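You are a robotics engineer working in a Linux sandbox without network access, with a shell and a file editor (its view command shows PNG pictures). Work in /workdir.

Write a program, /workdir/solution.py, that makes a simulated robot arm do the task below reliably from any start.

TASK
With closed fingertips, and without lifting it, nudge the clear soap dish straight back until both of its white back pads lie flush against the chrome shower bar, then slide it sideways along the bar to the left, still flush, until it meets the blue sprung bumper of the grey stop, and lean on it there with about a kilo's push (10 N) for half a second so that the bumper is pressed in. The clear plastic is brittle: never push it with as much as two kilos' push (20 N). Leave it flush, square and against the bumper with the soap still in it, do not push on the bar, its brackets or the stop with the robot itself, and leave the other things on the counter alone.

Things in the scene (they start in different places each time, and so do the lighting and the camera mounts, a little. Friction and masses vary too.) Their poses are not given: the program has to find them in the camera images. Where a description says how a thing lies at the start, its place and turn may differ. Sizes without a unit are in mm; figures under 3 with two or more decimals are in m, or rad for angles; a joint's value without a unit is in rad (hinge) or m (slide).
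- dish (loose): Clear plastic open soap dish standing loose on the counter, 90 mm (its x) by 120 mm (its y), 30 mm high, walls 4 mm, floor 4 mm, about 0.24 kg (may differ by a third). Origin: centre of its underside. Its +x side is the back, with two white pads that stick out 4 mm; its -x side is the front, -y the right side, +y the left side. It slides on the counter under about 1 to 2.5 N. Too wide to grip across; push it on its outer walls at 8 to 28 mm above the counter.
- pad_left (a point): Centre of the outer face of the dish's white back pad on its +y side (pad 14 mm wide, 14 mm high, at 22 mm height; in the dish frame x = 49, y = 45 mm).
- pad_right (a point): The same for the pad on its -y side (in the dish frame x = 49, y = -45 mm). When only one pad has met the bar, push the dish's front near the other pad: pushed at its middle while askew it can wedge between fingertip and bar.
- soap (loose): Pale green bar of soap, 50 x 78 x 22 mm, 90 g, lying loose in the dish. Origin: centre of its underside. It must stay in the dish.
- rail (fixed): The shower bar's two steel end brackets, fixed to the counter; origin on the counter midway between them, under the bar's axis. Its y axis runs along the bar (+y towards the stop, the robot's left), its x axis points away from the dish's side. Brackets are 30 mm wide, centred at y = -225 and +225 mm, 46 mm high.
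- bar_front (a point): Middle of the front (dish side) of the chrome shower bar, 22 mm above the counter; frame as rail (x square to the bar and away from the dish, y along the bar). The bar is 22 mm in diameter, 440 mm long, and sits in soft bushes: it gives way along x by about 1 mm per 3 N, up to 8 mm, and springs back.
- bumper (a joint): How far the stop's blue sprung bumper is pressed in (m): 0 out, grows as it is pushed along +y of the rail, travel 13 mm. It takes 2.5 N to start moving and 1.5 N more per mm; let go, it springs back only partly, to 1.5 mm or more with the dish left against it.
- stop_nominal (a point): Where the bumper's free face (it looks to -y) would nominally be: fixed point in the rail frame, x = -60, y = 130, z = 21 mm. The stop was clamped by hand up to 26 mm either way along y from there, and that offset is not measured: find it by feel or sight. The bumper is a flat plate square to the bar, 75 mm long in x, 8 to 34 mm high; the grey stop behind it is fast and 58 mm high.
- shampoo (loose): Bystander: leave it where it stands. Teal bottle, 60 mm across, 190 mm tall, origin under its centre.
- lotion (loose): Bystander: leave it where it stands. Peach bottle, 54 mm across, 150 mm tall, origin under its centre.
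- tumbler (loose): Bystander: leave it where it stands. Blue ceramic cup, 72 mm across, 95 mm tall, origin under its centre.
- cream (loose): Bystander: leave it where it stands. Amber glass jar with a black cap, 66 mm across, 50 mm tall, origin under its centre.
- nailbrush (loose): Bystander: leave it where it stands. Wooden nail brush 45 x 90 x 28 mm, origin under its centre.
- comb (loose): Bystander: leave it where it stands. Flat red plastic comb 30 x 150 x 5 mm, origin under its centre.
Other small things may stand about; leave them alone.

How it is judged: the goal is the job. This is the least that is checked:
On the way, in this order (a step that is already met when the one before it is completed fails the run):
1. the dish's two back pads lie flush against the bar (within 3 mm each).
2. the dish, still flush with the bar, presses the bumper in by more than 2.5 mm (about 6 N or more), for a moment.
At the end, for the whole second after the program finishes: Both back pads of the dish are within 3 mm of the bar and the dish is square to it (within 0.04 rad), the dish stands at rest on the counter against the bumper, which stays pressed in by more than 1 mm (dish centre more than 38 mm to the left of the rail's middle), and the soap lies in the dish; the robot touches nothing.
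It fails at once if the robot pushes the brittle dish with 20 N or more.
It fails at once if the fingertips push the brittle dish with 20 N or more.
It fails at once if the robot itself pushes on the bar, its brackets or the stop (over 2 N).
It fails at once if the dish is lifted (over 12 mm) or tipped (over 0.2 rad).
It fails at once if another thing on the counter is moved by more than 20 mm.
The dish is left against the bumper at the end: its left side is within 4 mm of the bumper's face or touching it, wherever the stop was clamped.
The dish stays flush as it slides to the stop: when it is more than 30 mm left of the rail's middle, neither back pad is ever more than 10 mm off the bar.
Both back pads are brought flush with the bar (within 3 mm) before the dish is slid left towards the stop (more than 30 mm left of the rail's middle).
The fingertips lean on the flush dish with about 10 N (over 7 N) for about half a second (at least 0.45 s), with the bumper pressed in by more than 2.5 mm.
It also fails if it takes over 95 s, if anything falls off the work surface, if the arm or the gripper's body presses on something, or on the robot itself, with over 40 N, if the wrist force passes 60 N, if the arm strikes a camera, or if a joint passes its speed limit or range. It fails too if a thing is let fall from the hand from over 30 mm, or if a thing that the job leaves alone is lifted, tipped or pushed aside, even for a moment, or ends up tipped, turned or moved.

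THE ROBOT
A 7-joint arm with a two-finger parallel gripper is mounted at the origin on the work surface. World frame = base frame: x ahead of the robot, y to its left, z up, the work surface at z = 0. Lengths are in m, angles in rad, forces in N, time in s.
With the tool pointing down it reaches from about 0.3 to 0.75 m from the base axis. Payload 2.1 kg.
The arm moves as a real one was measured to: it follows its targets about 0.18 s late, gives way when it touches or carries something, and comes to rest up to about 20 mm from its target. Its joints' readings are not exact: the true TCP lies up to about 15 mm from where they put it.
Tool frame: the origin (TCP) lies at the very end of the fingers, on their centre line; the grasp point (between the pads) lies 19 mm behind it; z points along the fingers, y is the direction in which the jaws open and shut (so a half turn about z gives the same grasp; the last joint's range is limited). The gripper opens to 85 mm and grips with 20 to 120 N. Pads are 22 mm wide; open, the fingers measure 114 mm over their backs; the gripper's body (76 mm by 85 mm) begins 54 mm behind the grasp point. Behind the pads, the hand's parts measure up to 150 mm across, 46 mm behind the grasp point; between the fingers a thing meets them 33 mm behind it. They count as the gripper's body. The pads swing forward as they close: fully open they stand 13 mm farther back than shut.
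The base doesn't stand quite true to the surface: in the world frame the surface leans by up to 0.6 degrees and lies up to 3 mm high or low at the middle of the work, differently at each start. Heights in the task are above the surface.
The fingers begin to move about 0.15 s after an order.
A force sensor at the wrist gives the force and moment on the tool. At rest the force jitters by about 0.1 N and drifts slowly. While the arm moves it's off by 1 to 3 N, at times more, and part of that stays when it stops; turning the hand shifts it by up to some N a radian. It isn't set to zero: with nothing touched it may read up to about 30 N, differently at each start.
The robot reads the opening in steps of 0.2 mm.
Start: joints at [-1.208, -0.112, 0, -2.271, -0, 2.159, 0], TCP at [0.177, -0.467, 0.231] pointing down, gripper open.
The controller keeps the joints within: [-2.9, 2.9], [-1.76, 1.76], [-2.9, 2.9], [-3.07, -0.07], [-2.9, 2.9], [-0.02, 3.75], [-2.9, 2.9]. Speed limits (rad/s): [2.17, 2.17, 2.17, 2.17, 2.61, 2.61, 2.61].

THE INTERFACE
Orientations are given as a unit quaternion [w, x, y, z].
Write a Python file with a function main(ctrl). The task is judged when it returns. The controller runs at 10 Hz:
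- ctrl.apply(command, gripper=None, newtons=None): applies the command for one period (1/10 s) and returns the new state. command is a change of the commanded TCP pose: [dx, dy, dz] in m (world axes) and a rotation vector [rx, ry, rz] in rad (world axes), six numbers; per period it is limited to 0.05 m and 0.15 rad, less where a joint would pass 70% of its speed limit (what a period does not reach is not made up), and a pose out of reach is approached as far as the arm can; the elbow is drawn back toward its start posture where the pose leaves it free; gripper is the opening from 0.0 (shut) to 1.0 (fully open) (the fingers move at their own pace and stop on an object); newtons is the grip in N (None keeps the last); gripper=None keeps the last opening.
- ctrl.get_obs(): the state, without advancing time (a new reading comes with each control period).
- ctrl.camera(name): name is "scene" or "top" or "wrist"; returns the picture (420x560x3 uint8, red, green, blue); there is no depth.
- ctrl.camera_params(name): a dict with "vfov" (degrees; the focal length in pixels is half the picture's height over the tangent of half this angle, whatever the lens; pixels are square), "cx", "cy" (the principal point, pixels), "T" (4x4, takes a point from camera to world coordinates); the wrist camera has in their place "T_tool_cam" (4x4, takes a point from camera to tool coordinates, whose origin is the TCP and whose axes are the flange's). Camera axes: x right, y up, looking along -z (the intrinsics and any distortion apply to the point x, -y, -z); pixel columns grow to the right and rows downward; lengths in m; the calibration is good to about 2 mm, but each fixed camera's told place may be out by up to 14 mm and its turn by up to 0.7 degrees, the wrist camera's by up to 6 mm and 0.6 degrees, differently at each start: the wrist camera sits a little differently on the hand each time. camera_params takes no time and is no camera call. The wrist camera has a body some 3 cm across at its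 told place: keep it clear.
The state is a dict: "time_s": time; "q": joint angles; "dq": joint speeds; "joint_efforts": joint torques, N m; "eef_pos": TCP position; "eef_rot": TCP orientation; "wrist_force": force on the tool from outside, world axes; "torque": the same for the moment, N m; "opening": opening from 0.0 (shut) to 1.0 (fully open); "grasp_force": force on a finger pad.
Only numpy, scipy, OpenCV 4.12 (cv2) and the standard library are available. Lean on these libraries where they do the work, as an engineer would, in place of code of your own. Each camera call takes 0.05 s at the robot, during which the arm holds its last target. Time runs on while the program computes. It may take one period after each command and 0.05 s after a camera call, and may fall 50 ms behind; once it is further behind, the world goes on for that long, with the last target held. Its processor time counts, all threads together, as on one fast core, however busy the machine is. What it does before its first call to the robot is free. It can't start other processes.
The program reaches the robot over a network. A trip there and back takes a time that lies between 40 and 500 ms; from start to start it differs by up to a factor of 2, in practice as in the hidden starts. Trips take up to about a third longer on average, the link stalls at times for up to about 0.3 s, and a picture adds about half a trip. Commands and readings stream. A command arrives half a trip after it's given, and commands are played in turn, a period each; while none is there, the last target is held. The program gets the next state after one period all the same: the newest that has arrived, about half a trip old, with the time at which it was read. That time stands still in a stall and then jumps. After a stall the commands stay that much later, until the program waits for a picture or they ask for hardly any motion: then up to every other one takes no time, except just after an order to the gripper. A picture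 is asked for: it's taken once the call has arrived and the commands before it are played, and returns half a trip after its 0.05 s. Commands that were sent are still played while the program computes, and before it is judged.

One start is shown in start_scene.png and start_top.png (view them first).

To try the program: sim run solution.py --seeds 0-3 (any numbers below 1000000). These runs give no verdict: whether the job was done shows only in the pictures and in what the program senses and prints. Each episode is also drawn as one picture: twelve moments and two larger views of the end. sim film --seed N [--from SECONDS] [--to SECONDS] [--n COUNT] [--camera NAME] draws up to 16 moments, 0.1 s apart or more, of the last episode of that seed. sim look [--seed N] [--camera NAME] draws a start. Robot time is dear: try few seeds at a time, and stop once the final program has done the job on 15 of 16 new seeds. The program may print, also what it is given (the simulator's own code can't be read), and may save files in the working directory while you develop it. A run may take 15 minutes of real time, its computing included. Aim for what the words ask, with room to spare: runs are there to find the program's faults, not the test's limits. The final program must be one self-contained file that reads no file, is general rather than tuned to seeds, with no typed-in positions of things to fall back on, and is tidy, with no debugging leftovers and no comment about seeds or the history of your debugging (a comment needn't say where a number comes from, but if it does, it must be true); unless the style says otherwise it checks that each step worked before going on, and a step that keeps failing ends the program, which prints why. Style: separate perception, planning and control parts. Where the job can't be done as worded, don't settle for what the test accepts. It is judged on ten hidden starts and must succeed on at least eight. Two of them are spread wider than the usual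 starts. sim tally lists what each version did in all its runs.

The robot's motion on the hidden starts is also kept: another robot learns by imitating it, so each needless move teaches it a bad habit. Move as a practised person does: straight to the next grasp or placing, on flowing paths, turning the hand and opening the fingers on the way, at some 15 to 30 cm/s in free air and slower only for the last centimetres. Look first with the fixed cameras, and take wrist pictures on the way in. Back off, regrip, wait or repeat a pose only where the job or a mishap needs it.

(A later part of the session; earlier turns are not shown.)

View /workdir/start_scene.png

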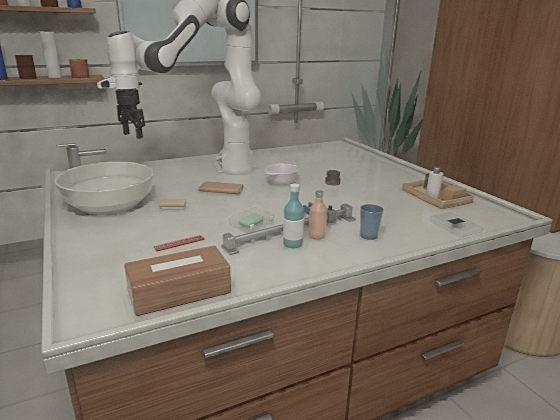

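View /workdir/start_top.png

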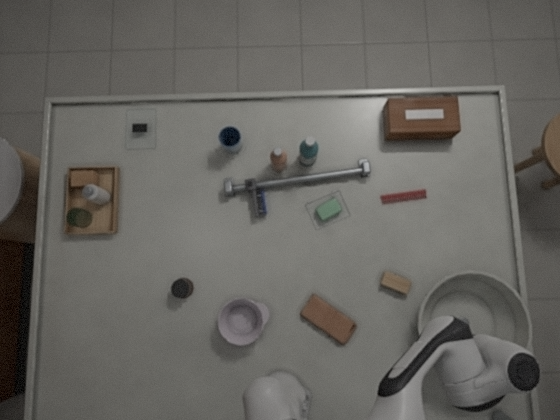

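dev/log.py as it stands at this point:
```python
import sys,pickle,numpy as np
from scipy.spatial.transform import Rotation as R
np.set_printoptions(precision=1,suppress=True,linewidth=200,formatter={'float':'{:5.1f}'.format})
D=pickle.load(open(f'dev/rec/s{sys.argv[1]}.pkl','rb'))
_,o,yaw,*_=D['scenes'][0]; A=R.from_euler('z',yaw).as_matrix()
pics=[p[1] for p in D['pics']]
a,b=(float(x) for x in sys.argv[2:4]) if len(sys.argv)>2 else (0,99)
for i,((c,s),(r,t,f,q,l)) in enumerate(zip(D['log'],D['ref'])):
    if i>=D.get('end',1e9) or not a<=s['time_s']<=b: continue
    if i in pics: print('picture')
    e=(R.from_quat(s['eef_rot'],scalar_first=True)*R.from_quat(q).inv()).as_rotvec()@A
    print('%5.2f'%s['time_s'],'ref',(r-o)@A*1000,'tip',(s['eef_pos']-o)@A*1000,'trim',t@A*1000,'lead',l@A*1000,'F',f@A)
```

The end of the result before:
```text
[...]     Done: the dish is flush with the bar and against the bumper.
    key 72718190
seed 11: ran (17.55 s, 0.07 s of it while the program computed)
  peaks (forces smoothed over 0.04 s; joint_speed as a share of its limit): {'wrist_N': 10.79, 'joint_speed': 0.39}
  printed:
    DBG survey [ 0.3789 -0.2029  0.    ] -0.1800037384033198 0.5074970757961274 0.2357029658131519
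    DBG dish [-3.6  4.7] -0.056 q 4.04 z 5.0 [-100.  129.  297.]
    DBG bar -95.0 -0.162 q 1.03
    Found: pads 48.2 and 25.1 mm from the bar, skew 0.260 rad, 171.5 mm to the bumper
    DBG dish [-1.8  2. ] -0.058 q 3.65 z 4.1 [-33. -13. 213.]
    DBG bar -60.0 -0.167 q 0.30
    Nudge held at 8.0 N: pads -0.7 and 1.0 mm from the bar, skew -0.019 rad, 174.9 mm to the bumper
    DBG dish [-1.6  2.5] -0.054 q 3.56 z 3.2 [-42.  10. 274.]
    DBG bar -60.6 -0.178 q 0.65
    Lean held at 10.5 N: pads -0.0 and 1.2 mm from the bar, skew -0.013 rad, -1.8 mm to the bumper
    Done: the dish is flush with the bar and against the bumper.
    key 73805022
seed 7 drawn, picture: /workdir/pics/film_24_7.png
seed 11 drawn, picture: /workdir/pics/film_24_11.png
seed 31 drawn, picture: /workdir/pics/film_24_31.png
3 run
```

```bash
cd /workdir && cat > dev/lean.py <<'P'
import sys,pickle,numpy as np
from scipy.spatial.transform import Rotation as R
for seed in sys.argv[1:]:
    D=pickle.load(open(f'dev/rec/s{seed}.pkl','rb'))
    _,o,yaw,*_=D['scenes'][0]; A=R.from_euler('z',yaw).as_matrix()
    t=np.array([s['time_s'] for c,s in D['log']]); F=np.array([r[2]@A for r in D['ref']]); P=np.array([(s['eef_pos']-o)@A for c,s in D['log']])
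    t,i=np.unique(t,return_index=True); F=F[i]; P=P[i]
    tt=np.arange(t[0],t[-1],.01); fy=np.interp(tt,t,F[:,1])
    print(seed,'>7: %.2f  >9: %.2f  max y %.1f  max x %.1f |F| %.1f  min z %.1f'%((fy>7).sum()*.01,(fy>9).sum()*.01,F[:,1].max(),F[:,0].max(),np.linalg.norm(F,axis=1).max(),P[:,2].min()*1000))
P
python3 dev/lean.py 7 31 11 30 32 22 16 8; python3 dev/log.py 7 9.5 19
```

View /workdir/pics/film_24_7.png

```text
7 >7: 1.26  >9: 0.96  max y 11.8  max x 7.1 |F| 12.0  min z 9.1
31 >7: 0.99  >9: 0.75  max y 11.3  max x 7.1 |F| 11.6  min z 10.1
11 >7: 0.96  >9: 0.67  max y 10.6  max x 8.7 |F| 10.8  min z 8.0
30 >7: 0.86  >9: 0.59  max y 10.5  max x 7.1 |F| 10.6  min z 7.8
32 >7: 0.87  >9: 0.62  max y 10.4  max x 6.5 |F| 11.3  min z 9.2
22 >7: 0.95  >9: 0.68  max y 10.4  max x 9.6 |F| 11.1  min z 3.3
16 >7: 1.17  >9: 0.82  max y 10.9  max x 6.8 |F| 11.0  min z 8.0
8 >7: 1.18  >9: 0.90  max y 11.7  max x 10.1 |F| 12.3  min z 0.0
 9.50 ref [-89.9 -88.0  52.7] tip [-86.4 -87.2  62.2] trim [ -0.3   0.8  -0.1] lead [  0.5  -0.1   0.6] F [  0.3   0.5   0.2]
 9.61 ref [-91.4 -89.1  43.6] tip [-86.7 -86.9  61.3] trim [ -0.5   1.1  -0.1] lead [  0.4  -0.1   0.6] F [  0.0  -0.5  -0.4]
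 9.70 ref [-91.8 -89.5  34.2] tip [-88.2 -86.6  58.2] trim [ -0.6   1.2  -0.1] lead [  0.4  -0.1   0.6] F [ -0.4   0.1  -0.6]
 9.80 ref [-91.8 -89.1  26.0] tip [-91.2 -86.7  51.7] trim [ -0.7   1.2  -0.1] lead [  0.5   0.2   0.6] F [  0.1   0.2   0.0]
 9.90 ref [-91.8 -87.6  19.9] tip [-93.2 -87.2  43.0] trim [ -0.4   0.9  -0.1] lead [  0.7   0.9   0.6] F [ -0.7   0.6   0.1]
10.01 ref [-91.8 -84.7  16.9] tip [-94.3 -87.3  32.5] trim [ -0.1   0.5  -0.1] lead [  0.9   1.8   0.7] F [ -0.5  -0.8   0.1]
10.10 ref [-91.8 -80.4  16.1] tip [-95.0 -87.3  24.3] trim [  0.4   0.1  -0.1] lead [  0.9   2.1   0.7] F [  0.1   0.1   0.7]
10.21 ref [-91.7 -75.1  16.1] tip [-95.7 -86.7  17.3] trim [  1.0  -0.1  -0.2] lead [  0.9   2.0   0.7] F [  0.3   0.4   0.9]
10.30 ref [-91.4 -69.1  16.1] tip [-95.7 -84.5  14.4] trim [  2.2   0.0  -0.5] lead [  2.9   1.7   0.5] F [ -0.1   0.2   0.4]
10.41 ref [-91.1 -62.4  16.1] tip [-95.0 -79.9  13.8] trim [  3.6   0.1  -0.3] lead [  4.6   1.4   0.3] F [  0.1   0.7  -0.6]
10.51 ref [-90.7 -55.4  16.1] tip [-94.0 -74.3  14.0] trim [  4.8   0.1   0.2] lead [  5.3   1.4   0.2] F [  0.1   0.8  -0.0]
10.60 ref [-90.3 -48.4  16.1] tip [-93.3 -69.1  14.1] trim [  5.7   0.1   0.5] lead [  5.7   1.4   0.2] F [  0.3   1.5  -0.0]
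10.71 ref [-90.0 -41.4  16.1] tip [-92.6 -62.9  14.2] trim [  6.6   0.1   0.7] lead [  5.9   1.4   0.2] F [  1.8   1.0   0.2]
10.81 ref [-89.6 -34.4  16.1] tip [-91.3 -56.3  14.7] trim [  6.9   0.0   0.9] lead [  4.7   1.5   0.9] F [  1.4   1.2   0.4]
10.90 ref [-89.2 -27.5  16.1] tip [-89.8 -49.6  15.2] trim [  7.1   0.0   0.9] lead [  4.1   1.6   1.0] F [  0.5   0.9   0.3]
11.00 ref [-88.8 -20.5  16.1] tip [-88.8 -42.1  15.5] trim [  7.4   0.0   0.8] lead [  4.2   1.7   0.9] F [ -0.4   0.2   0.8]
11.11 ref [-88.4 -13.5  16.1] tip [-88.4 -34.1  15.6] trim [  8.0   0.1   0.5] lead [  5.0   1.7   0.6] F [  0.6   0.9   1.3]
11.20 ref [-88.0  -6.5  16.1] tip [-88.2 -27.6  15.6] trim [  8.3   0.1   0.1] lead [  5.3   1.7   0.4] F [  1.5   1.1  -0.3]
11.31 ref [-87.7   0.5  16.1] tip [-87.7 -20.0  15.8] trim [  8.4   0.1   0.1] lead [  5.3   1.8   0.4] F [  0.9   1.7  -0.0]
11.37 ref [-87.3   7.5  16.1] tip [-87.3 -15.9  15.8] trim [  8.6   0.1   0.0] lead [  5.6   1.9   0.3] F [  1.1   0.9   0.6]
11.37 ref [-86.9  14.5  16.1] tip [-87.3 -15.9  15.8] trim [  8.7   0.1  -0.2] lead [  5.8   1.9   0.2] F [  1.1   0.9   0.6]
11.37 ref [-86.5  21.5  16.1] tip [-87.3 -15.9  15.8] trim [  8.7   0.1  -0.2] lead [  5.9   1.9   0.2] F [  1.1   0.9   0.6]
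11.70 ref [-86.1  28.5  16.1] tip [-84.8   5.8  15.7] trim [  8.7   0.1  -0.2] lead [  6.0   1.9   0.2] F [  0.7   0.3  -0.2]
11.81 ref [-85.7  35.4  16.1] tip [-84.4   8.0  15.7] trim [  8.9   0.1  -0.3] lead [  6.2   2.1   0.1] F [  0.9   1.5   0.0]
11.91 ref [-85.4  42.4  16.1] tip [-84.1  10.1  15.6] trim [  9.0   0.2  -0.3] lead [  6.4   2.2   0.1] F [  1.3   1.6  -0.6]
11.93 ref [-85.0  49.4  16.1] tip [-84.0  10.7  15.6] trim [  9.0   0.2  -0.2] lead [  6.4   2.2   0.1] F [  0.5   2.0  -0.5]
12.10 ref [-84.6  56.4  16.1] tip [-83.4  21.7  15.6] trim [  9.2   0.2  -0.1] lead [  6.5   2.2   0.0] F [  0.9   1.4   0.0]
12.21 ref [-84.2  63.4  16.1] tip [-82.8  30.9  15.6] trim [  9.3   0.3  -0.2] lead [  6.5   2.3   0.0] F [  0.5   0.8  -0.8]
12.31 ref [-83.8  70.4  16.1] tip [-82.1  39.3  15.5] trim [  9.5   0.3   0.0] lead [  6.5   2.4   0.1] F [  0.8   1.0   0.1]
12.41 ref [-83.4  77.4  16.1] tip [-81.5  47.0  15.5] trim [  9.6   0.3  -0.1] lead [  6.4   2.5   0.1] F [  0.9   1.2   0.2]
12.50 ref [-83.1  84.4  16.1] tip [-80.9  53.4  15.5] trim [  9.6   0.4  -0.2] lead [  6.4   2.6   0.1] F [  1.6   1.3  -0.3]
12.60 ref [-82.7  91.4  16.1] tip [-80.2  60.3  15.4] trim [  9.5   0.4  -0.1] lead [  6.4   2.6   0.1] F [  0.3   1.6   0.7]
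12.70 ref [-82.3  98.3  16.1] tip [-79.6  67.2  15.4] trim [  9.6   0.5  -0.3] lead [  6.3   2.7   0.1] F [  1.4   1.3  -0.3]
12.80 ref [-81.9 104.9  16.1] tip [-79.1  74.3  15.4] trim [  9.5   0.5  -0.3] lead [  6.3   2.8   0.2] F [  0.7   1.5  -0.2]
12.90 ref [-81.7 110.5  16.1] tip [-78.6  81.5  15.4] trim [  9.6   0.5  -0.2] lead [  6.1   2.8   0.4] F [  1.1   0.9  -0.6]
13.01 ref [-81.6 114.7  16.1] tip [-78.1  89.4  15.4] trim [  9.5   0.6  -0.0] lead [  6.0   2.9   0.5] F [  0.6   1.6  -0.3]
13.10 ref [-81.5 118.1  16.1] tip [-77.7  95.9  15.4] trim [  9.6   0.6   0.0] lead [  5.9   2.9   0.6] F [  0.8   1.4  -0.5]
13.21 ref [-81.5 121.1  16.1] tip [-77.2 103.4  15.4] trim [  9.6   0.7   0.1] lead [  5.8   3.0   0.6] F [  0.9   1.3   0.1]
13.30 ref [-81.5 124.1  16.1] tip [-76.9 109.1  15.5] trim [  9.6   0.7   0.1] lead [  5.7   3.0   0.7] F [  0.3   1.1  -0.0]
13.41 ref [-81.5 127.1  16.1] tip [-76.7 114.6  15.5] trim [  9.8   0.8   0.1] lead [  5.6   3.1   0.7] F [  0.8   1.3  -0.1]
13.50 ref [-81.5 130.1  16.1] tip [-76.6 118.1  15.6] trim [  9.8   0.8   0.1] lead [  5.6   3.1   0.8] F [  0.8   0.9  -0.3]
13.61 ref [-81.5 133.1  16.1] tip [-76.5 121.3  15.6] trim [  9.8   0.8   0.1] lead [  5.5   3.1   0.9] F [  0.8   1.0   0.2]
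13.71 ref [-81.5 136.1  16.1] tip [-76.4 122.3  15.6] trim [  9.8   0.8  -0.0] lead [  5.5   3.1   0.9] F [  1.9   3.0  -1.2]
13.81 ref [-81.5 139.1  16.1] tip [-76.4 122.4  15.6] trim [  9.4   0.8   0.2] lead [  5.4   3.1   0.9] F [  2.6   4.5  -2.6]
13.91 ref [-81.5 142.1  16.1] tip [-76.3 122.7  15.7] trim [  9.2   0.8   0.9] lead [  5.4   3.1   0.9] F [  2.6   5.0  -2.2]
14.01 ref [-81.5 145.1  16.1] tip [-76.3 123.3  15.7] trim [  9.0   0.8   1.4] lead [  5.4   3.1   0.9] F [  2.3   5.8  -1.6]
14.10 ref [-81.5 147.9  16.1] tip [-76.3 124.0  15.8] trim [  8.8   0.8   1.7] lead [  5.4   3.1   0.9] F [  1.8   6.7  -1.3]
14.20 ref [-81.5 150.1  16.1] tip [-76.3 124.6  15.9] trim [  8.8   0.8   1.9] lead [  5.4   3.1   0.9] F [  2.0   7.7  -1.3]
14.29 ref [-81.5 151.8  16.1] tip [-76.3 125.2  15.9] trim [  8.7   0.8   2.2] lead [  5.4   3.1   0.9] F [  1.9   8.5  -1.2]
14.41 ref [-81.5 153.0  16.1] tip [-76.3 126.0  16.0] trim [  8.7   0.8   2.4] lead [  5.4   3.1   0.9] F [  1.7   9.4  -1.1]
14.51 ref [-81.5 153.7  16.1] tip [-76.3 126.6  16.0] trim [  8.7   0.8   2.6] lead [  5.4   3.1   0.9] F [  2.0  10.2  -1.1]
14.60 ref [-81.5 153.8  16.1] tip [-76.2 127.0  16.1] trim [  8.7   0.8   2.7] lead [  5.4   3.1   0.9] F [  2.3  10.5  -0.9]
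14.70 ref [-81.5 153.8  16.1] tip [-76.2 127.3  16.1] trim [  8.5   0.8   2.9] lead [  5.4   3.1   0.9] F [  2.1  11.0  -0.8]
14.81 ref [-81.5 153.5  16.1] tip [-76.2 127.6  16.1] trim [  8.4   0.8   3.0] lead [  5.4   3.1   0.9] F [  2.3  11.2  -0.9]
14.91 ref [-81.5 153.1  16.1] tip [-76.2 127.6  16.1] trim [  8.3   0.8   3.1] lead [  5.4   3.1   0.9] F [  1.9  11.6  -1.3]
15.01 ref [-81.5 144.9  16.1] tip [-76.2 127.7  16.1] trim [  8.3  -0.0   3.1] lead [  5.4   3.1   0.9] F [  1.7  11.5  -0.8]
15.11 ref [-81.5 135.9  16.1] tip [-76.2 127.6  16.1] trim [  8.3  -0.0   3.1] lead [  5.4   3.1   0.9] F [  2.2  11.8  -0.9]
15.21 ref [-81.5 126.9  16.1] tip [-76.2 127.7  16.1] trim [  8.3  -0.0   3.1] lead [  5.4   3.1   0.9] F [  2.1  11.4  -0.9]
15.30 ref [-81.5 117.9  16.1] tip [-76.2 127.5  16.1] trim [  8.3  -0.0   3.1] lead [  5.4   3.1   0.9] F [  2.3   9.6  -1.1]
15.41 ref [-81.5 113.6  16.1] tip [-76.2 127.3  16.1] trim [  8.3  -0.0   3.1] lead [  5.4   3.1   0.9] F [  2.7   6.5  -0.8]
15.51 ref [-81.6 111.6  16.1] tip [-76.1 126.9  16.1] trim [  8.3  -0.0   3.1] lead [  5.4   3.1   0.9] F [  2.8   3.2  -0.5]
15.60 ref [-81.6 109.6  16.1] tip [-75.7 125.3  16.1] trim [  8.3  -0.0   3.1] lead [  5.4   3.1   0.9] F [  1.4   0.9   0.7]
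15.71 ref [-81.6 107.6  16.1] tip [-74.7 121.2  16.1] trim [  8.3  -0.0   3.1] lead [  3.2   1.2   2.1] F [ -0.8  -0.6   0.6]
15.81 ref [-81.6 107.6  17.6] tip [-73.6 116.5  16.1] trim [ -1.4  -2.7  -0.0] lead [ -1.8  -0.5   6.0] F [ -0.5   0.2   0.5]
15.91 ref [-81.6 107.6  23.6] tip [-72.8 112.6  16.1] trim [ -3.0  -4.5  -0.0] lead [ -3.0  -0.9   7.2] F [ -0.4   0.1   0.0]
16.01 ref [-81.6 107.8  35.5] tip [-72.2 110.0  16.1] trim [ -4.7  -5.5  -0.0] lead [ -3.1  -0.8   7.3] F [  0.3  -0.1   0.0]
16.11 ref [-81.6 109.0  51.8] tip [-72.0 107.8  16.0] trim [ -6.6  -6.0  -0.0] lead [ -3.3   0.0   7.3] F [ -0.6  -0.5  -0.3]
16.21 ref [-81.5 112.1  69.1] tip [-75.5 104.9  15.3] trim [ -8.5  -6.0   0.0] lead [ -3.4   1.0   7.3] F [ -0.5   0.5   1.0]
16.30 ref [-81.5 117.6  85.9] tip [-79.4 102.3  17.3] trim [ -9.7  -5.4   0.0] lead [ -3.4   1.1   7.4] F [  0.3   0.3   1.1]
16.40 ref [-81.5 124.0 101.1] tip [-80.4 100.8  25.2] trim [-10.1  -4.4   0.0] lead [ -3.4   1.0   7.4] F [  0.1   1.0   1.0]
16.50 ref [-81.5 129.2 112.4] tip [-80.7 101.2  38.7] trim [-10.4  -3.0  -0.0] lead [ -2.3   1.2   7.2] F [ -0.7   0.2   0.3]
16.60 ref [-81.5 131.8 118.3] tip [-81.8 103.6  56.2] trim [-10.5  -1.6  -0.1] lead [ -1.0   1.5   7.1] F [ -0.5   0.7   0.4]
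16.71 ref [-81.5 132.6 120.0] tip [-83.2 108.2  77.3] trim [-10.5  -0.4  -0.3] lead [ -0.1   1.7   7.1] F [ -1.0   0.1  -0.1]
16.81 ref [-81.5 132.6 120.1] tip [-85.1 114.0  95.4] trim [-10.1   0.8  -0.7] lead [  1.7   2.1   5.3] F [ -1.4  -0.1  -1.0]
16.91 ref [-81.5 132.6 120.1] tip [-87.4 120.8 109.6] trim [-10.1   0.8  -0.7] lead [  1.5   2.0   5.4] F [  0.4   0.3  -1.3]
17.01 ref [-81.5 132.6 120.1] tip [-89.3 126.8 118.5] trim [-10.1   0.8  -0.7] lead [  1.3   2.0   5.5] F [ -0.3  -0.1  -1.2]
17.11 ref [-81.5 132.6 120.1] tip [-90.2 130.4 121.6] trim [-10.1   0.8  -0.7] lead [  1.2   2.0   5.5] F [ -0.2  -0.6  -0.3]
17.21 ref [-81.5 132.6 120.1] tip [-90.7 131.7 121.5] trim [-10.1   0.8  -0.7] lead [  1.2   2.0   5.5] F [ -0.3   0.0   0.0]
```

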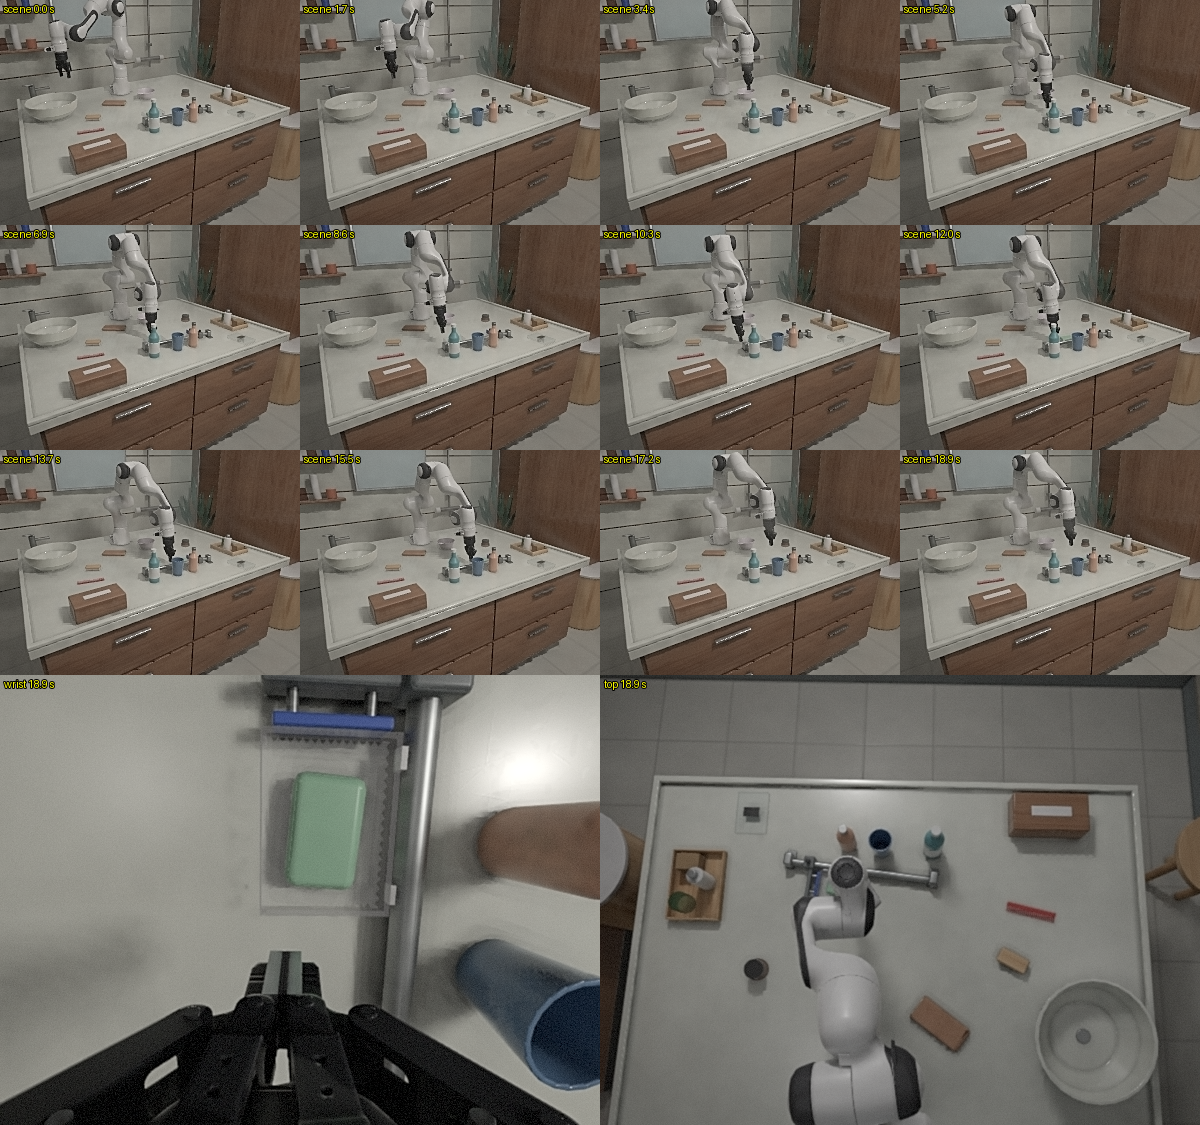

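```bash
cd /workdir && sed -i '/print("DBG/d' solution.py && grep -n "DBG\|seed" solution.py; python3 -m pyflakes solution.py 2>/dev/null; awk 'length>120' solution.py; sed -n 345,420p solution.py; sed -n '/^MOST_PUSHES/,$p' solution.py; sim run solution.py --seeds 100-103
```

```text
        self.bar_yaws, self.bar_weights = [], []

    def survey(self):
        """A rough scene from the top camera, with the soap standing in for the dish."""
        params = self.ctrl.camera_params("top")
        view = View(self.ctrl.camera("top"), params, params["T"])
        soap = rough_soap(view, soap_mask(view))
        cues = [(EdgeMeter(view, np.log(view.grey), 0.1), [0.68, 0.32])]
        rail, quality = fit_bar(cues, soap.origin, np.arange(0.04, 0.24, 0.004),
                                np.arange(-0.8, 0.8, 0.025), (-0.09, 0.16))
        bumper_y = find_bumper(view, rail)
        if quality < 0.15 or bumper_y is None:
            raise Failure("the top camera does not show the bar and its bumper")
        return Scene(rail, soap, bumper_y, find_clutter(view, soap))

    def look(self, scene):
        """The scene brought up to date with a wrist picture."""
        picture = self.ctrl.camera("wrist")
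        state = self.ctrl.get_obs()
        hand = np.eye(4)
        hand[:3, :3], hand[:3, 3] = orientation_of(state).as_matrix(), state["eef_pos"]
        view = View(picture, self.params, hand @ self.mount)
        mask, hidden = soap_mask(view), grow(view.gripper_mask(), 4)
        soap = fit_soap(view, mask, hidden)

        # On the first look, all that the top camera saw is shifted to agree with the wrist camera.
        shift = soap.origin - scene.dish.origin if self.dish_in_soap is None else np.zeros(3)
        old_rail = Frame(scene.rail.origin + shift, scene.rail.yaw)
        dish = self.find_dish(view, soap, hidden | grow(mask, 4))
        to_bumper = scene.bumper_y - old_rail.to_local(dish.origin)[1]
        rail = self.find_rail(view, old_rail, dish, (to_bumper - 0.30, to_bumper - 0.01), hidden)
        bumper_y = find_bumper(view, rail) if to_bumper < DISH_HALF_Y + 0.03 else None
        if bumper_y is None:
            bumper_y = rail.to_local(old_rail.to_world([FLUSH_X, scene.bumper_y, 0]))[1]
        return Scene(rail, dish, bumper_y, scene.clutter + shift)

    def find_dish(self, view, soap, ignore):
        meter = EdgeMeter(view, np.log(view.grey), 0.03, ignore)
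        if self.dish_in_soap is None:
            pose, quality = search_dish(meter, soap)
        else:
            expected = np.append(soap.to_world(self.dish_in_soap.origin), soap.yaw + self.dish_in_soap.yaw)
            pose, quality = refine_dish(meter, expected)
        self.dish_in_soap = Frame(soap.to_local(pose[:3]) * [1, 1, 0], pose[3] - soap.yaw)
        if quality < 0.3:
            raise Failure("the wrist camera does not show the dish")
        return Frame(pose[:3], pose[3])

    def find_rail(self, view, expected, dish, span, ignore):
        """Chrome is bluer than the counter, and has a dark outline that the dish blurs on its side.

        The bar cannot lie within the dish. It is fixed, so its direction is a mean over all the looks,
        in which the clear ones count most.
        """
        rgb = cv2.GaussianBlur(view.colour * view.grey[..., None], (0, 0), 3)
        redness = (rgb[..., 0] - rgb[..., 2]) / rgb.mean(axis=2)
        brightness = np.log(view.grey)
        brightness -= cv2.GaussianBlur(brightness, (0, 0), 6)
        cues = [(EdgeMeter(view, redness, 0.005, ignore), [1.0, 1.0]),
                (EdgeMeter(view, brightness, 0.05, ignore), [1.0, 0.2])]
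        distance, doubt = -expected.to_local(dish.origin)[0], 0.014 if self.bar_yaws else 0.035
        nearest = max(distance - doubt, -FLUSH_X - 0.002)
        distances = np.arange(nearest, max(distance, nearest) + doubt, 0.001)
        rail, quality = fit_bar(cues, dish.origin, distances, expected.yaw + np.linspace(-0.07, 0.07, 19), span)
        if quality < (0.02 if self.bar_yaws else 0.2):
            raise Failure("the wrist camera does not show the bar")
        self.bar_yaws.append(rail.yaw)
        self.bar_weights.append(quality ** 2)
        yaw = np.average(self.bar_yaws, weights=self.bar_weights)
        distances = np.linspace(-0.003, 0.003, 13) - rail.to_local(dish.origin)[0]
        return fit_bar(cues, dish.origin, distances[distances >= nearest - 0.002], [yaw], span)[0]


# --------------------------------------------------------------------------- planning

PERIOD = 0.1
MOST_PUSHES = 6
PAD_TOLERANCE, SKEW_TOLERANCE, BUMPER_TOLERANCE = 0.0028, 0.032, 0.003


def is_flush(scene, felt_bar=False):
    """If the bar was just felt, the picture need only show that the dish is square and about there."""
    tolerance = 2 * PAD_TOLERANCE if felt_bar else PAD_TOLERANCE
    return scene.pad_gaps.max() < tolerance and abs(scene.skew) < SKEW_TOLERANCE


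def describe(held):
    return "broken off" if held is None else f"held at {held:.1f} N"


def do_job(ctrl):
    """Push, look, and choose the next push by what is seen. Normally that is one nudge and one slide."""
    eyes = Eyes(ctrl)
    scene = eyes.survey()
    arm = Arm(ctrl)
    arm.move(plan_approach(arm.reference, scene))
    scene = eyes.look(scene)
    print(f"Found: {scene}")
    flush = False
    for _ in range(MOST_PUSHES):
        if not flush:
            held = arm.push(plan_nudge(arm.reference, scene))
            arm.move(plan_hop(arm.reference, scene))
            scene = eyes.look(scene)
            flush = is_flush(scene, felt_bar=held is not None)
            print(f"Nudge {describe(held)}: {scene}")
        else:
            held = arm.push(plan_slide(arm.reference, scene))
            arm.move(plan_withdrawal(arm.reference, scene))
            scene = eyes.look(scene)
            flush = is_flush(scene)
            print(f"Lean {describe(held)}: {scene}")
            if held is not None and flush and scene.bumper_gap < BUMPER_TOLERANCE:
                return
    raise Failure(f"{MOST_PUSHES} pushes did not leave the dish flush and against the bumper")


def main(ctrl):
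    try:
        do_job(ctrl)
        print("Done: the dish is flush with the bar and against the bumper.")
    except Failure as failure:
        print(f"Stopped: {failure}.")
seed 100: ran (17.42 s, 0.14 s of it while the program computed)
  peaks (forces smoothed over 0.04 s; joint_speed as a share of its limit): {'wrist_N': 10.32, 'joint_speed': 0.35}
  printed:
    Found: pads 48.4 and 38.9 mm from the bar, skew 0.106 rad, 147.7 mm to the bumper
    Nudge held at 7.5 N: pads -1.0 and -0.3 mm from the bar, skew -0.007 rad, 148.5 mm to the bumper
    Lean held at 10.0 N: pads -0.9 and -0.6 mm from the bar, skew -0.003 rad, 0.6 mm to the bumper
    Done: the dish is flush with the bar and against the bumper.
seed 101: ran (17.21 s, 0.13 s of it while the program computed)
  peaks (forces smoothed over 0.04 s; joint_speed as a share of its limit): {'wrist_N': 10.6, 'joint_speed': 0.31}
  printed:
    Found: pads 48.5 and 24.4 mm from the bar, skew 0.271 rad, 106.6 mm to the bumper
    Nudge held at 7.8 N: pads -1.1 and 0.7 mm from the bar, skew -0.020 rad, 112.7 mm to the bumper
    Lean held at 10.7 N: pads -1.2 and 0.4 mm from the bar, skew -0.018 rad, -0.2 mm to the bumper
    Done: the dish is flush with the bar and against the bumper.
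seed 102: ran (17.53 s, 0.2 s of it while the program computed)
  peaks (forces smoothed over 0.04 s; joint_speed as a share of its limit): {'wrist_N': 12.29, 'joint_speed': 0.32}
  printed:
    Found: pads 61.6 and 35.9 mm from the bar, skew 0.289 rad, 127.0 mm to the bumper
    Nudge held at 7.2 N: pads -1.3 and -0.9 mm from the bar, skew -0.005 rad, 130.2 mm to the bumper
    Lean held at 10.6 N: pads -0.7 and -0.6 mm from the bar, skew -0.001 rad, -1.7 mm to the bumper
    Done: the dish is flush with the bar and against the bumper.
seed 103: ran (18.82 s, 0.08 s of it while the program computed)
  peaks (forces smoothed over 0.04 s; joint_speed as a share of its limit): {'wrist_N': 10.55, 'joint_speed': 0.33}
  printed:
    Found: pads 61.6 and 51.8 mm from the bar, skew 0.109 rad, 183.3 mm to the bumper
    Nudge held at 7.7 N: pads -3.2 and -1.9 mm from the bar, skew -0.015 rad, 182.0 mm to the bumper
    Lean held at 10.3 N: pads -0.2 and -0.5 mm from the bar, skew 0.003 rad, 1.0 mm to the bumper
    Done: the dish is flush with the bar and against the bumper.
seed 100 drawn, picture: /workdir/pics/film_28_100.png
seed 101 drawn, picture: /workdir/pics/film_28_101.png
seed 102 drawn, picture: /workdir/pics/film_28_102.png
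seed 103 drawn, picture: /workdir/pics/film_28_103.png
4 run
```

```bash
cd /workdir && sim run solution.py --seeds 104-107
```

View /workdir/pics/film_28_101.png

```text
seed 104: ran (17.12 s, 0.18 s of it while the program computed)
  peaks (forces smoothed over 0.04 s; joint_speed as a share of its limit): {'wrist_N': 11.59, 'joint_speed': 0.34}
  printed:
    Found: pads 42.4 and 35.0 mm from the bar, skew 0.082 rad, 122.9 mm to the bumper
    Nudge held at 7.3 N: pads -1.0 and -0.6 mm from the bar, skew -0.004 rad, 127.8 mm to the bumper
    Lean held at 10.6 N: pads -0.9 and -0.8 mm from the bar, skew -0.001 rad, 0.5 mm to the bumper
    Done: the dish is flush with the bar and against the bumper.
seed 105: ran (18.16 s, 0.09 s of it while the program computed)
  peaks (forces smoothed over 0.04 s; joint_speed as a share of its limit): {'wrist_N': 11.74, 'joint_speed': 0.3}
  printed:
    Found: pads 56.1 and 50.3 mm from the bar, skew 0.065 rad, 108.0 mm to the bumper
    Nudge held at 6.9 N: pads -1.0 and -0.2 mm from the bar, skew -0.009 rad, 111.3 mm to the bumper
    Lean held at 11.5 N: pads 0.0 and -0.6 mm from the bar, skew 0.007 rad, 0.7 mm to the bumper
    Done: the dish is flush with the bar and against the bumper.
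seed 106: ran (18.99 s, 0.23 s of it while the program computed)
  peaks (forces smoothed over 0.04 s; joint_speed as a share of its limit): {'wrist_N': 10.78, 'joint_speed': 0.31}
  printed:
    Found: pads 50.4 and 60.6 mm from the bar, skew -0.113 rad, 187.5 mm to the bumper
    Nudge held at 6.8 N: pads -0.7 and -0.0 mm from the bar, skew -0.007 rad, 184.0 mm to the bumper
    Lean held at 10.6 N: pads -1.3 and -1.3 mm from the bar, skew -0.000 rad, 0.6 mm to the bumper
    Done: the dish is flush with the bar and against the bumper.
seed 107: ran (17.75 s, 0.09 s of it while the program computed)
  peaks (forces smoothed over 0.04 s; joint_speed as a share of its limit): {'wrist_N': 10.15, 'joint_speed': 0.27}
  printed:
    Found: pads 48.8 and 66.8 mm from the bar, skew -0.202 rad, 156.8 mm to the bumper
    Nudge held at 6.3 N: pads -0.4 and 0.6 mm from the bar, skew -0.011 rad, 147.6 mm to the bumper
    Lean held at 10.2 N: pads 1.4 and 1.3 mm from the bar, skew 0.001 rad, 1.0 mm to the bumper
    Done: the dish is flush with the bar and against the bumper.
seed 104 drawn, picture: /workdir/pics/film_32_104.png
seed 105 drawn, picture: /workdir/pics/film_32_105.png
seed 106 drawn, picture: /workdir/pics/film_32_106.png
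seed 107 drawn, picture: /workdir/pics/film_32_107.png
4 run
```

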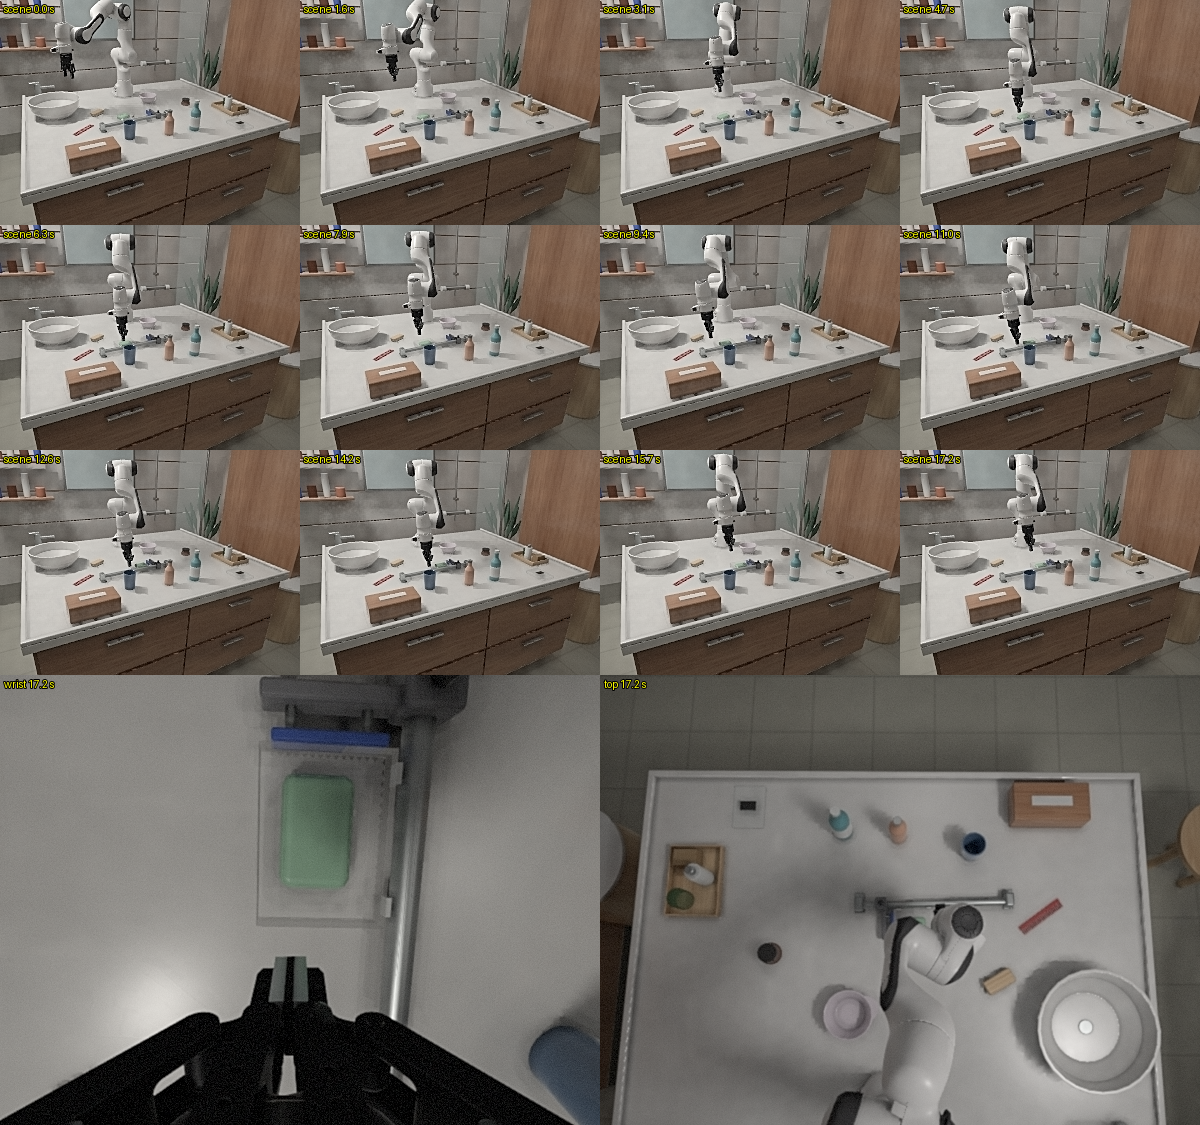

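```bash
cd /workdir && sim run solution.py --seeds 108-111
```

```text
seed 108: ran (17.53 s, 0.07 s of it while the program computed)
  peaks (forces smoothed over 0.04 s; joint_speed as a share of its limit): {'wrist_N': 10.45, 'joint_speed': 0.32}
  printed:
    Found: pads 56.3 and 59.9 mm from the bar, skew -0.040 rad, 141.0 mm to the bumper
    Nudge held at 7.3 N: pads -1.1 and -0.4 mm from the bar, skew -0.008 rad, 139.4 mm to the bumper
    Lean held at 10.2 N: pads -0.7 and -0.4 mm from the bar, skew -0.004 rad, 0.5 mm to the bumper
    Done: the dish is flush with the bar and against the bumper.
seed 109: ran (18.72 s, 0.08 s of it while the program computed)
  peaks (forces smoothed over 0.04 s; joint_speed as a share of its limit): {'wrist_N': 11.71, 'joint_speed': 0.33}
  printed:
    Found: pads 55.9 and 54.9 mm from the bar, skew 0.011 rad, 185.5 mm to the bumper
    Nudge held at 7.2 N: pads 0.0 and 1.4 mm from the bar, skew -0.015 rad, 190.0 mm to the bumper
    Lean held at 11.6 N: pads 0.3 and 0.9 mm from the bar, skew -0.006 rad, -1.6 mm to the bumper
    Done: the dish is flush with the bar and against the bumper.
seed 110: ran (18.49 s, 0.07 s of it while the program computed)
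  peaks (forces smoothed over 0.04 s; joint_speed as a share of its limit): {'wrist_N': 13.57, 'joint_speed': 0.31}
  printed:
    Found: pads 26.6 and 48.8 mm from the bar, skew -0.249 rad, 175.2 mm to the bumper
    Nudge held at 6.5 N: pads -0.8 and -0.0 mm from the bar, skew -0.009 rad, 169.1 mm to the bumper
    Lean held at 11.7 N: pads -0.4 and -0.4 mm from the bar, skew 0.001 rad, -1.4 mm to the bumper
    Done: the dish is flush with the bar and against the bumper.
seed 111: ran (18.09 s, 0.13 s of it while the program computed)
  peaks (forces smoothed over 0.04 s; joint_speed as a share of its limit): {'wrist_N': 11.34, 'joint_speed': 0.29}
  printed:
    Found: pads 49.1 and 63.8 mm from the bar, skew -0.164 rad, 137.1 mm to the bumper
    Nudge held at 7.6 N: pads -1.7 and -0.1 mm from the bar, skew -0.018 rad, 130.9 mm to the bumper
    Lean held at 10.7 N: pads -0.9 and 0.2 mm from the bar, skew -0.012 rad, -2.5 mm to the bumper
    Done: the dish is flush with the bar and against the bumper.
seed 108 drawn, picture: /workdir/pics/film_36_108.png
seed 109 drawn, picture: /workdir/pics/film_36_109.png
seed 110 drawn, picture: /workdir/pics/film_36_110.png
seed 111 drawn, picture: /workdir/pics/film_36_111.png
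4 run
```

```bash
cd /workdir && sim run solution.py --seeds 112-115; sim tally; python3 - <<'P'
import cv2,glob,numpy as np
T=[]
for s in range(100,116):
    im=cv2.imread(glob.glob(f'pics/film_*_{s}.png')[0])[675:1000,200:560]
    im=cv2.resize(im,None,fx=1.3,fy=1.3,interpolation=cv2.INTER_CUBIC); cv2.putText(im,str(s),(4,22),0,.7,(0,0,255),2); T.append(im)
cv2.imwrite('m.png',np.vstack([np.hstack(T[k:k+4]) for k in range(0,16,4)]))
P
```

View /workdir/m.png

```text
seed 112: ran (17.06 s, 0.07 s of it while the program computed)
  peaks (forces smoothed over 0.04 s; joint_speed as a share of its limit): {'wrist_N': 10.39, 'joint_speed': 0.38}
  printed:
    Found: pads 41.7 and 51.8 mm from the bar, skew -0.112 rad, 98.5 mm to the bumper
    Nudge held at 7.1 N: pads -1.3 and -0.9 mm from the bar, skew -0.005 rad, 96.5 mm to the bumper
    Lean held at 10.1 N: pads -1.2 and -0.8 mm from the bar, skew -0.004 rad, -2.0 mm to the bumper
    Done: the dish is flush with the bar and against the bumper.
seed 113: ran (17.44 s, 0.07 s of it while the program computed)
  peaks (forces smoothed over 0.04 s; joint_speed as a share of its limit): {'wrist_N': 10.58, 'joint_speed': 0.3}
  printed:
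    Found: pads 22.5 and 47.5 mm from the bar, skew -0.282 rad, 154.0 mm to the bumper
    Nudge held at 6.6 N: pads -1.5 and 0.0 mm from the bar, skew -0.017 rad, 143.1 mm to the bumper
    Lean held at 10.3 N: pads 0.2 and 0.3 mm from the bar, skew -0.002 rad, 0.6 mm to the bumper
    Done: the dish is flush with the bar and against the bumper.
seed 114: ran (17.78 s, 0.09 s of it while the program computed)
  peaks (forces smoothed over 0.04 s; joint_speed as a share of its limit): {'wrist_N': 10.36, 'joint_speed': 0.3}
  printed:
    Found: pads 52.3 and 31.9 mm from the bar, skew 0.228 rad, 162.6 mm to the bumper
    Nudge held at 7.3 N: pads -1.8 and -0.2 mm from the bar, skew -0.017 rad, 164.7 mm to the bumper
    Lean held at 10.4 N: pads -2.1 and -0.6 mm from the bar, skew -0.017 rad, -2.3 mm to the bumper
    Done: the dish is flush with the bar and against the bumper.
seed 115: ran (16.92 s, 0.1 s of it while the program computed)
  peaks (forces smoothed over 0.04 s; joint_speed as a share of its limit): {'wrist_N': 10.52, 'joint_speed': 0.26}
  printed:
    Found: pads 48.0 and 63.9 mm from the bar, skew -0.178 rad, 114.4 mm to the bumper
    Nudge held at 6.9 N: pads -1.7 and -0.5 mm from the bar, skew -0.013 rad, 107.3 mm to the bumper
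    Lean held at 10.0 N: pads -1.6 and -0.4 mm from the bar, skew -0.014 rad, -2.4 mm to the bumper
    Done: the dish is flush with the bar and against the bumper.
seed 112 drawn, picture: /workdir/pics/film_40_112.png
seed 113 drawn, picture: /workdir/pics/film_40_113.png
seed 114 drawn, picture: /workdir/pics/film_40_114.png
seed 115 drawn, picture: /workdir/pics/film_40_115.png
4 run
version 1, dev/p0.py: 1 runs, on seeds 0; peak wrist force 0 N, highest fall 0 mm, largest shift of a thing to be left alone 0 mm
version 2, dev/p1.py: 2 runs, on seeds 0-1; peak wrist force 1 N, highest fall 0 mm, largest shift of a thing to be left alone 0 mm
version 3, dev/devrun.py: 2 runs, on seeds 0-1; peak wrist force 18 N, highest fall 0 mm, largest shift of a thing to be left alone 0 mm
version 4, dev/devrun.py: 2 runs, on seeds 0-1; peak wrist force 10 N, highest fall 0 mm, largest shift of a thing to be left alone 0 mm
version 5, dev/devrun.py: 3 runs, on seeds 1,5,21; peak wrist force 11 N, highest fall 0 mm, largest shift of a thing to be left alone 0 mm
version 6, dev/devrun.py: 4 runs, on seeds 9,11,17,27; peak wrist force 12 N, highest fall 0 mm, largest shift of a thing to be left alone 0 mm
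version 7, dev/devrun.py: 4 runs, on seeds 8,11,16,22; peak wrist force 12 N, highest fall 0 mm, largest shift of a thing to be left alone 0 mm
version 8, dev/devrun.py: 3 runs, on seeds 30-32; peak wrist force 12 N, highest fall 0 mm, largest shift of a thing to be left alone 0 mm
version 9, dev/devrun.py: 3 runs, on seeds 7,11,31; peak wrist force 12 N, highest fall 0 mm, largest shift of a thing to be left alone 0 mm
version 10, solution.py as it stands: 16 runs, on seeds 100-115; peak wrist force 14 N, highest fall 0 mm, largest shift of a thing to be left alone 0 mm
```

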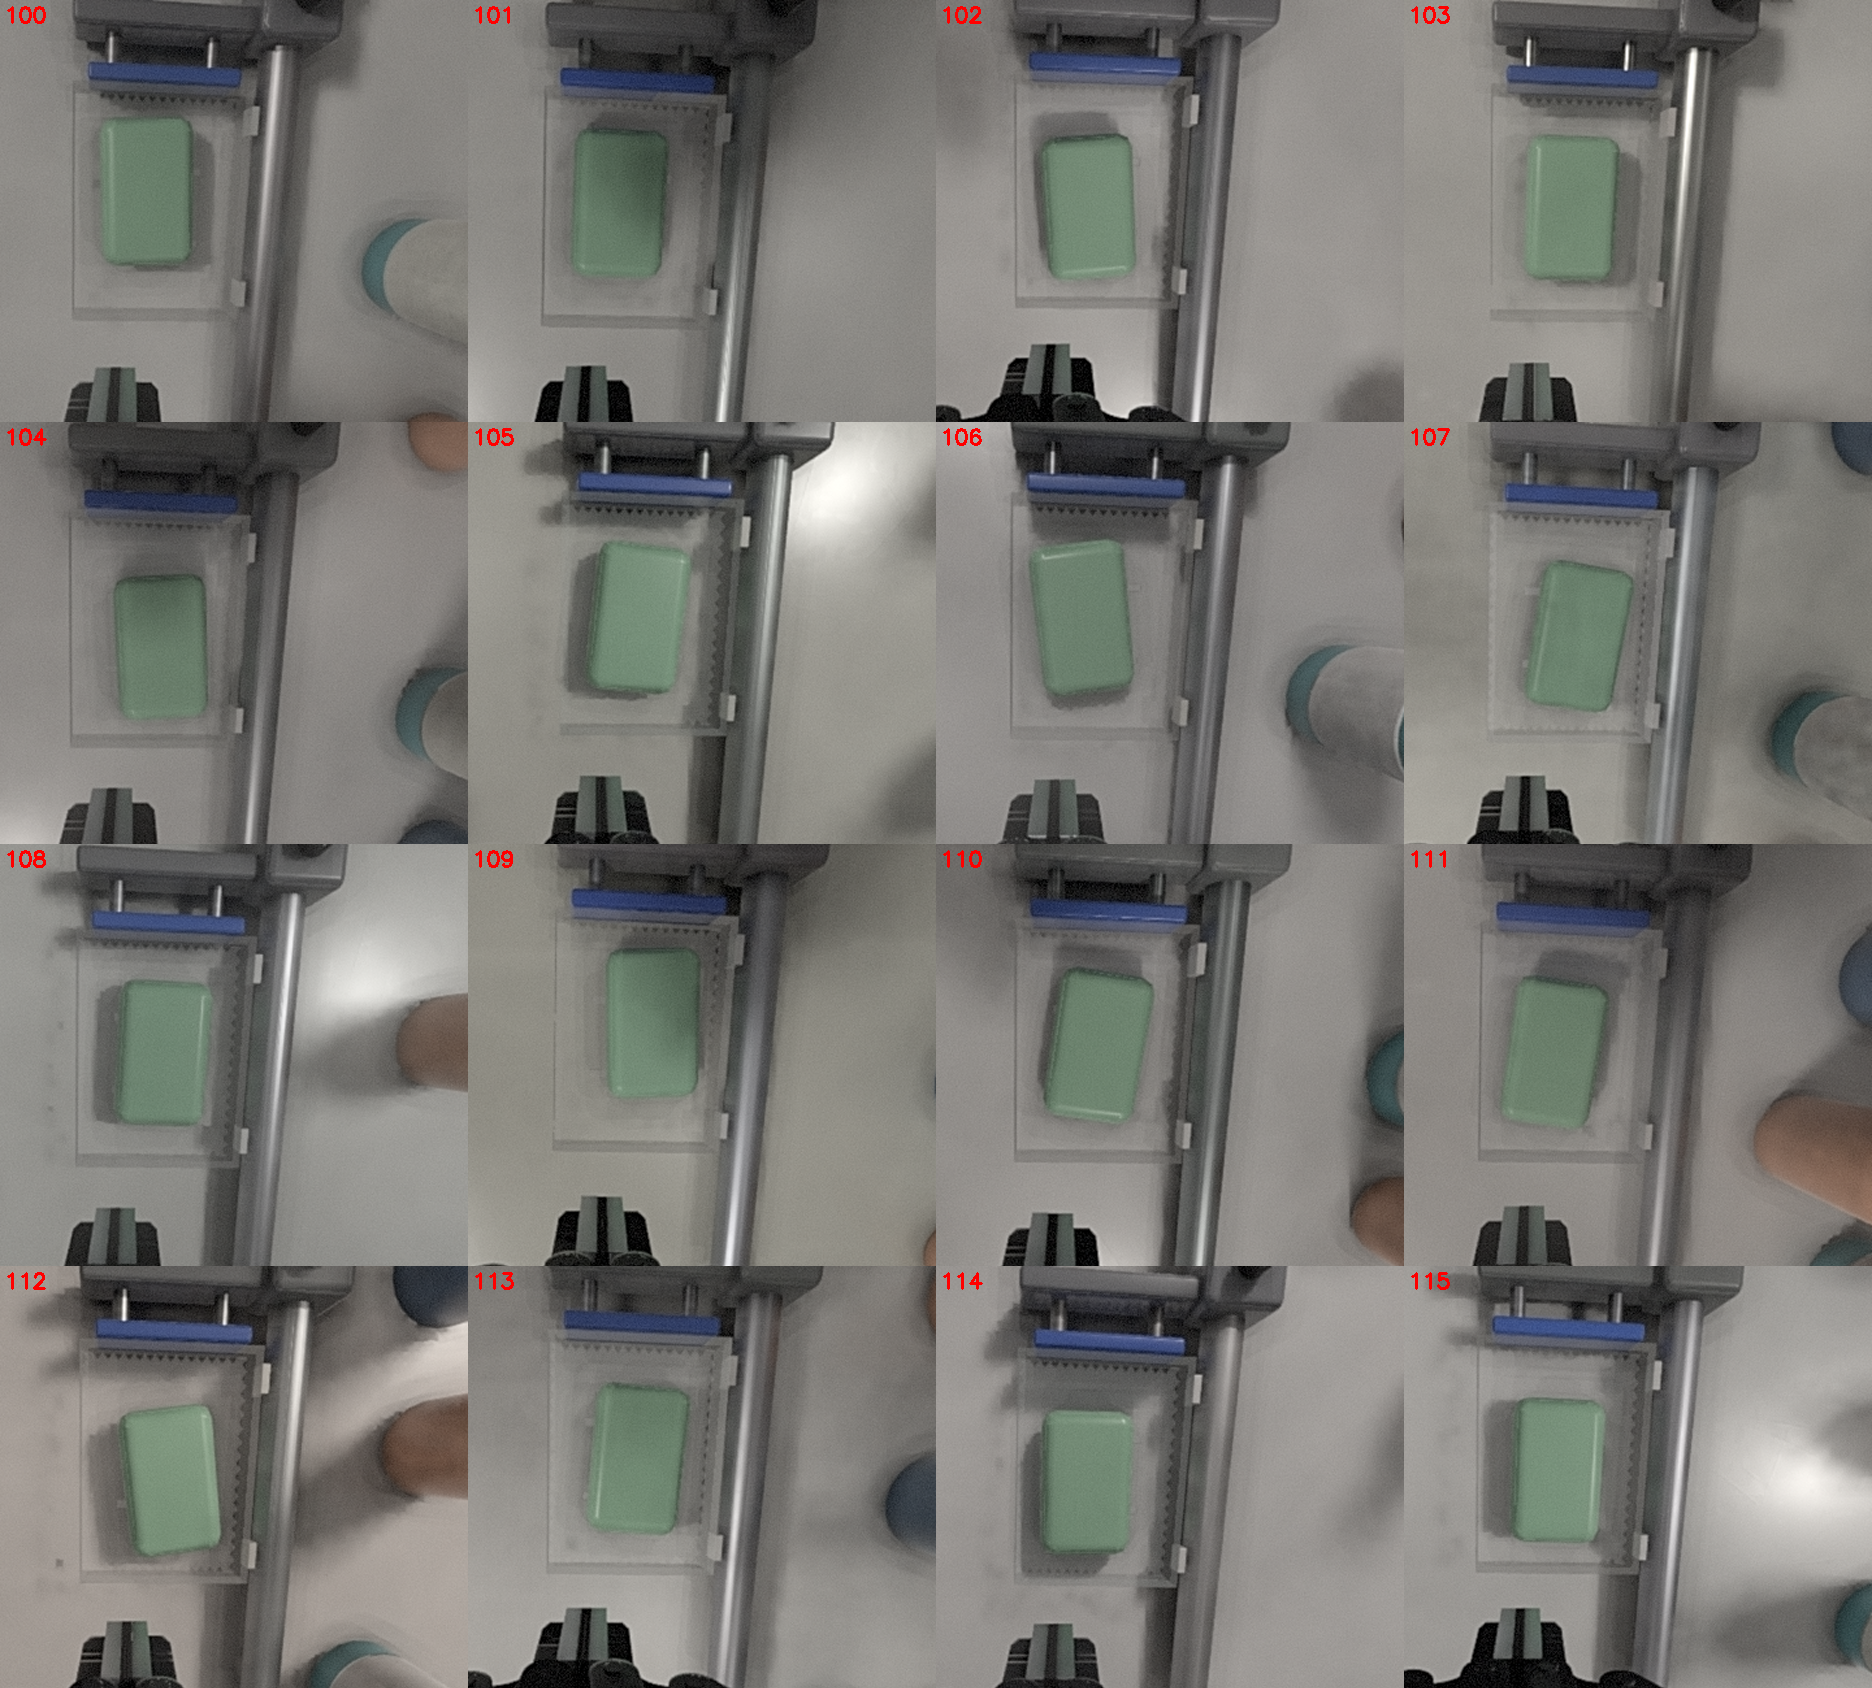

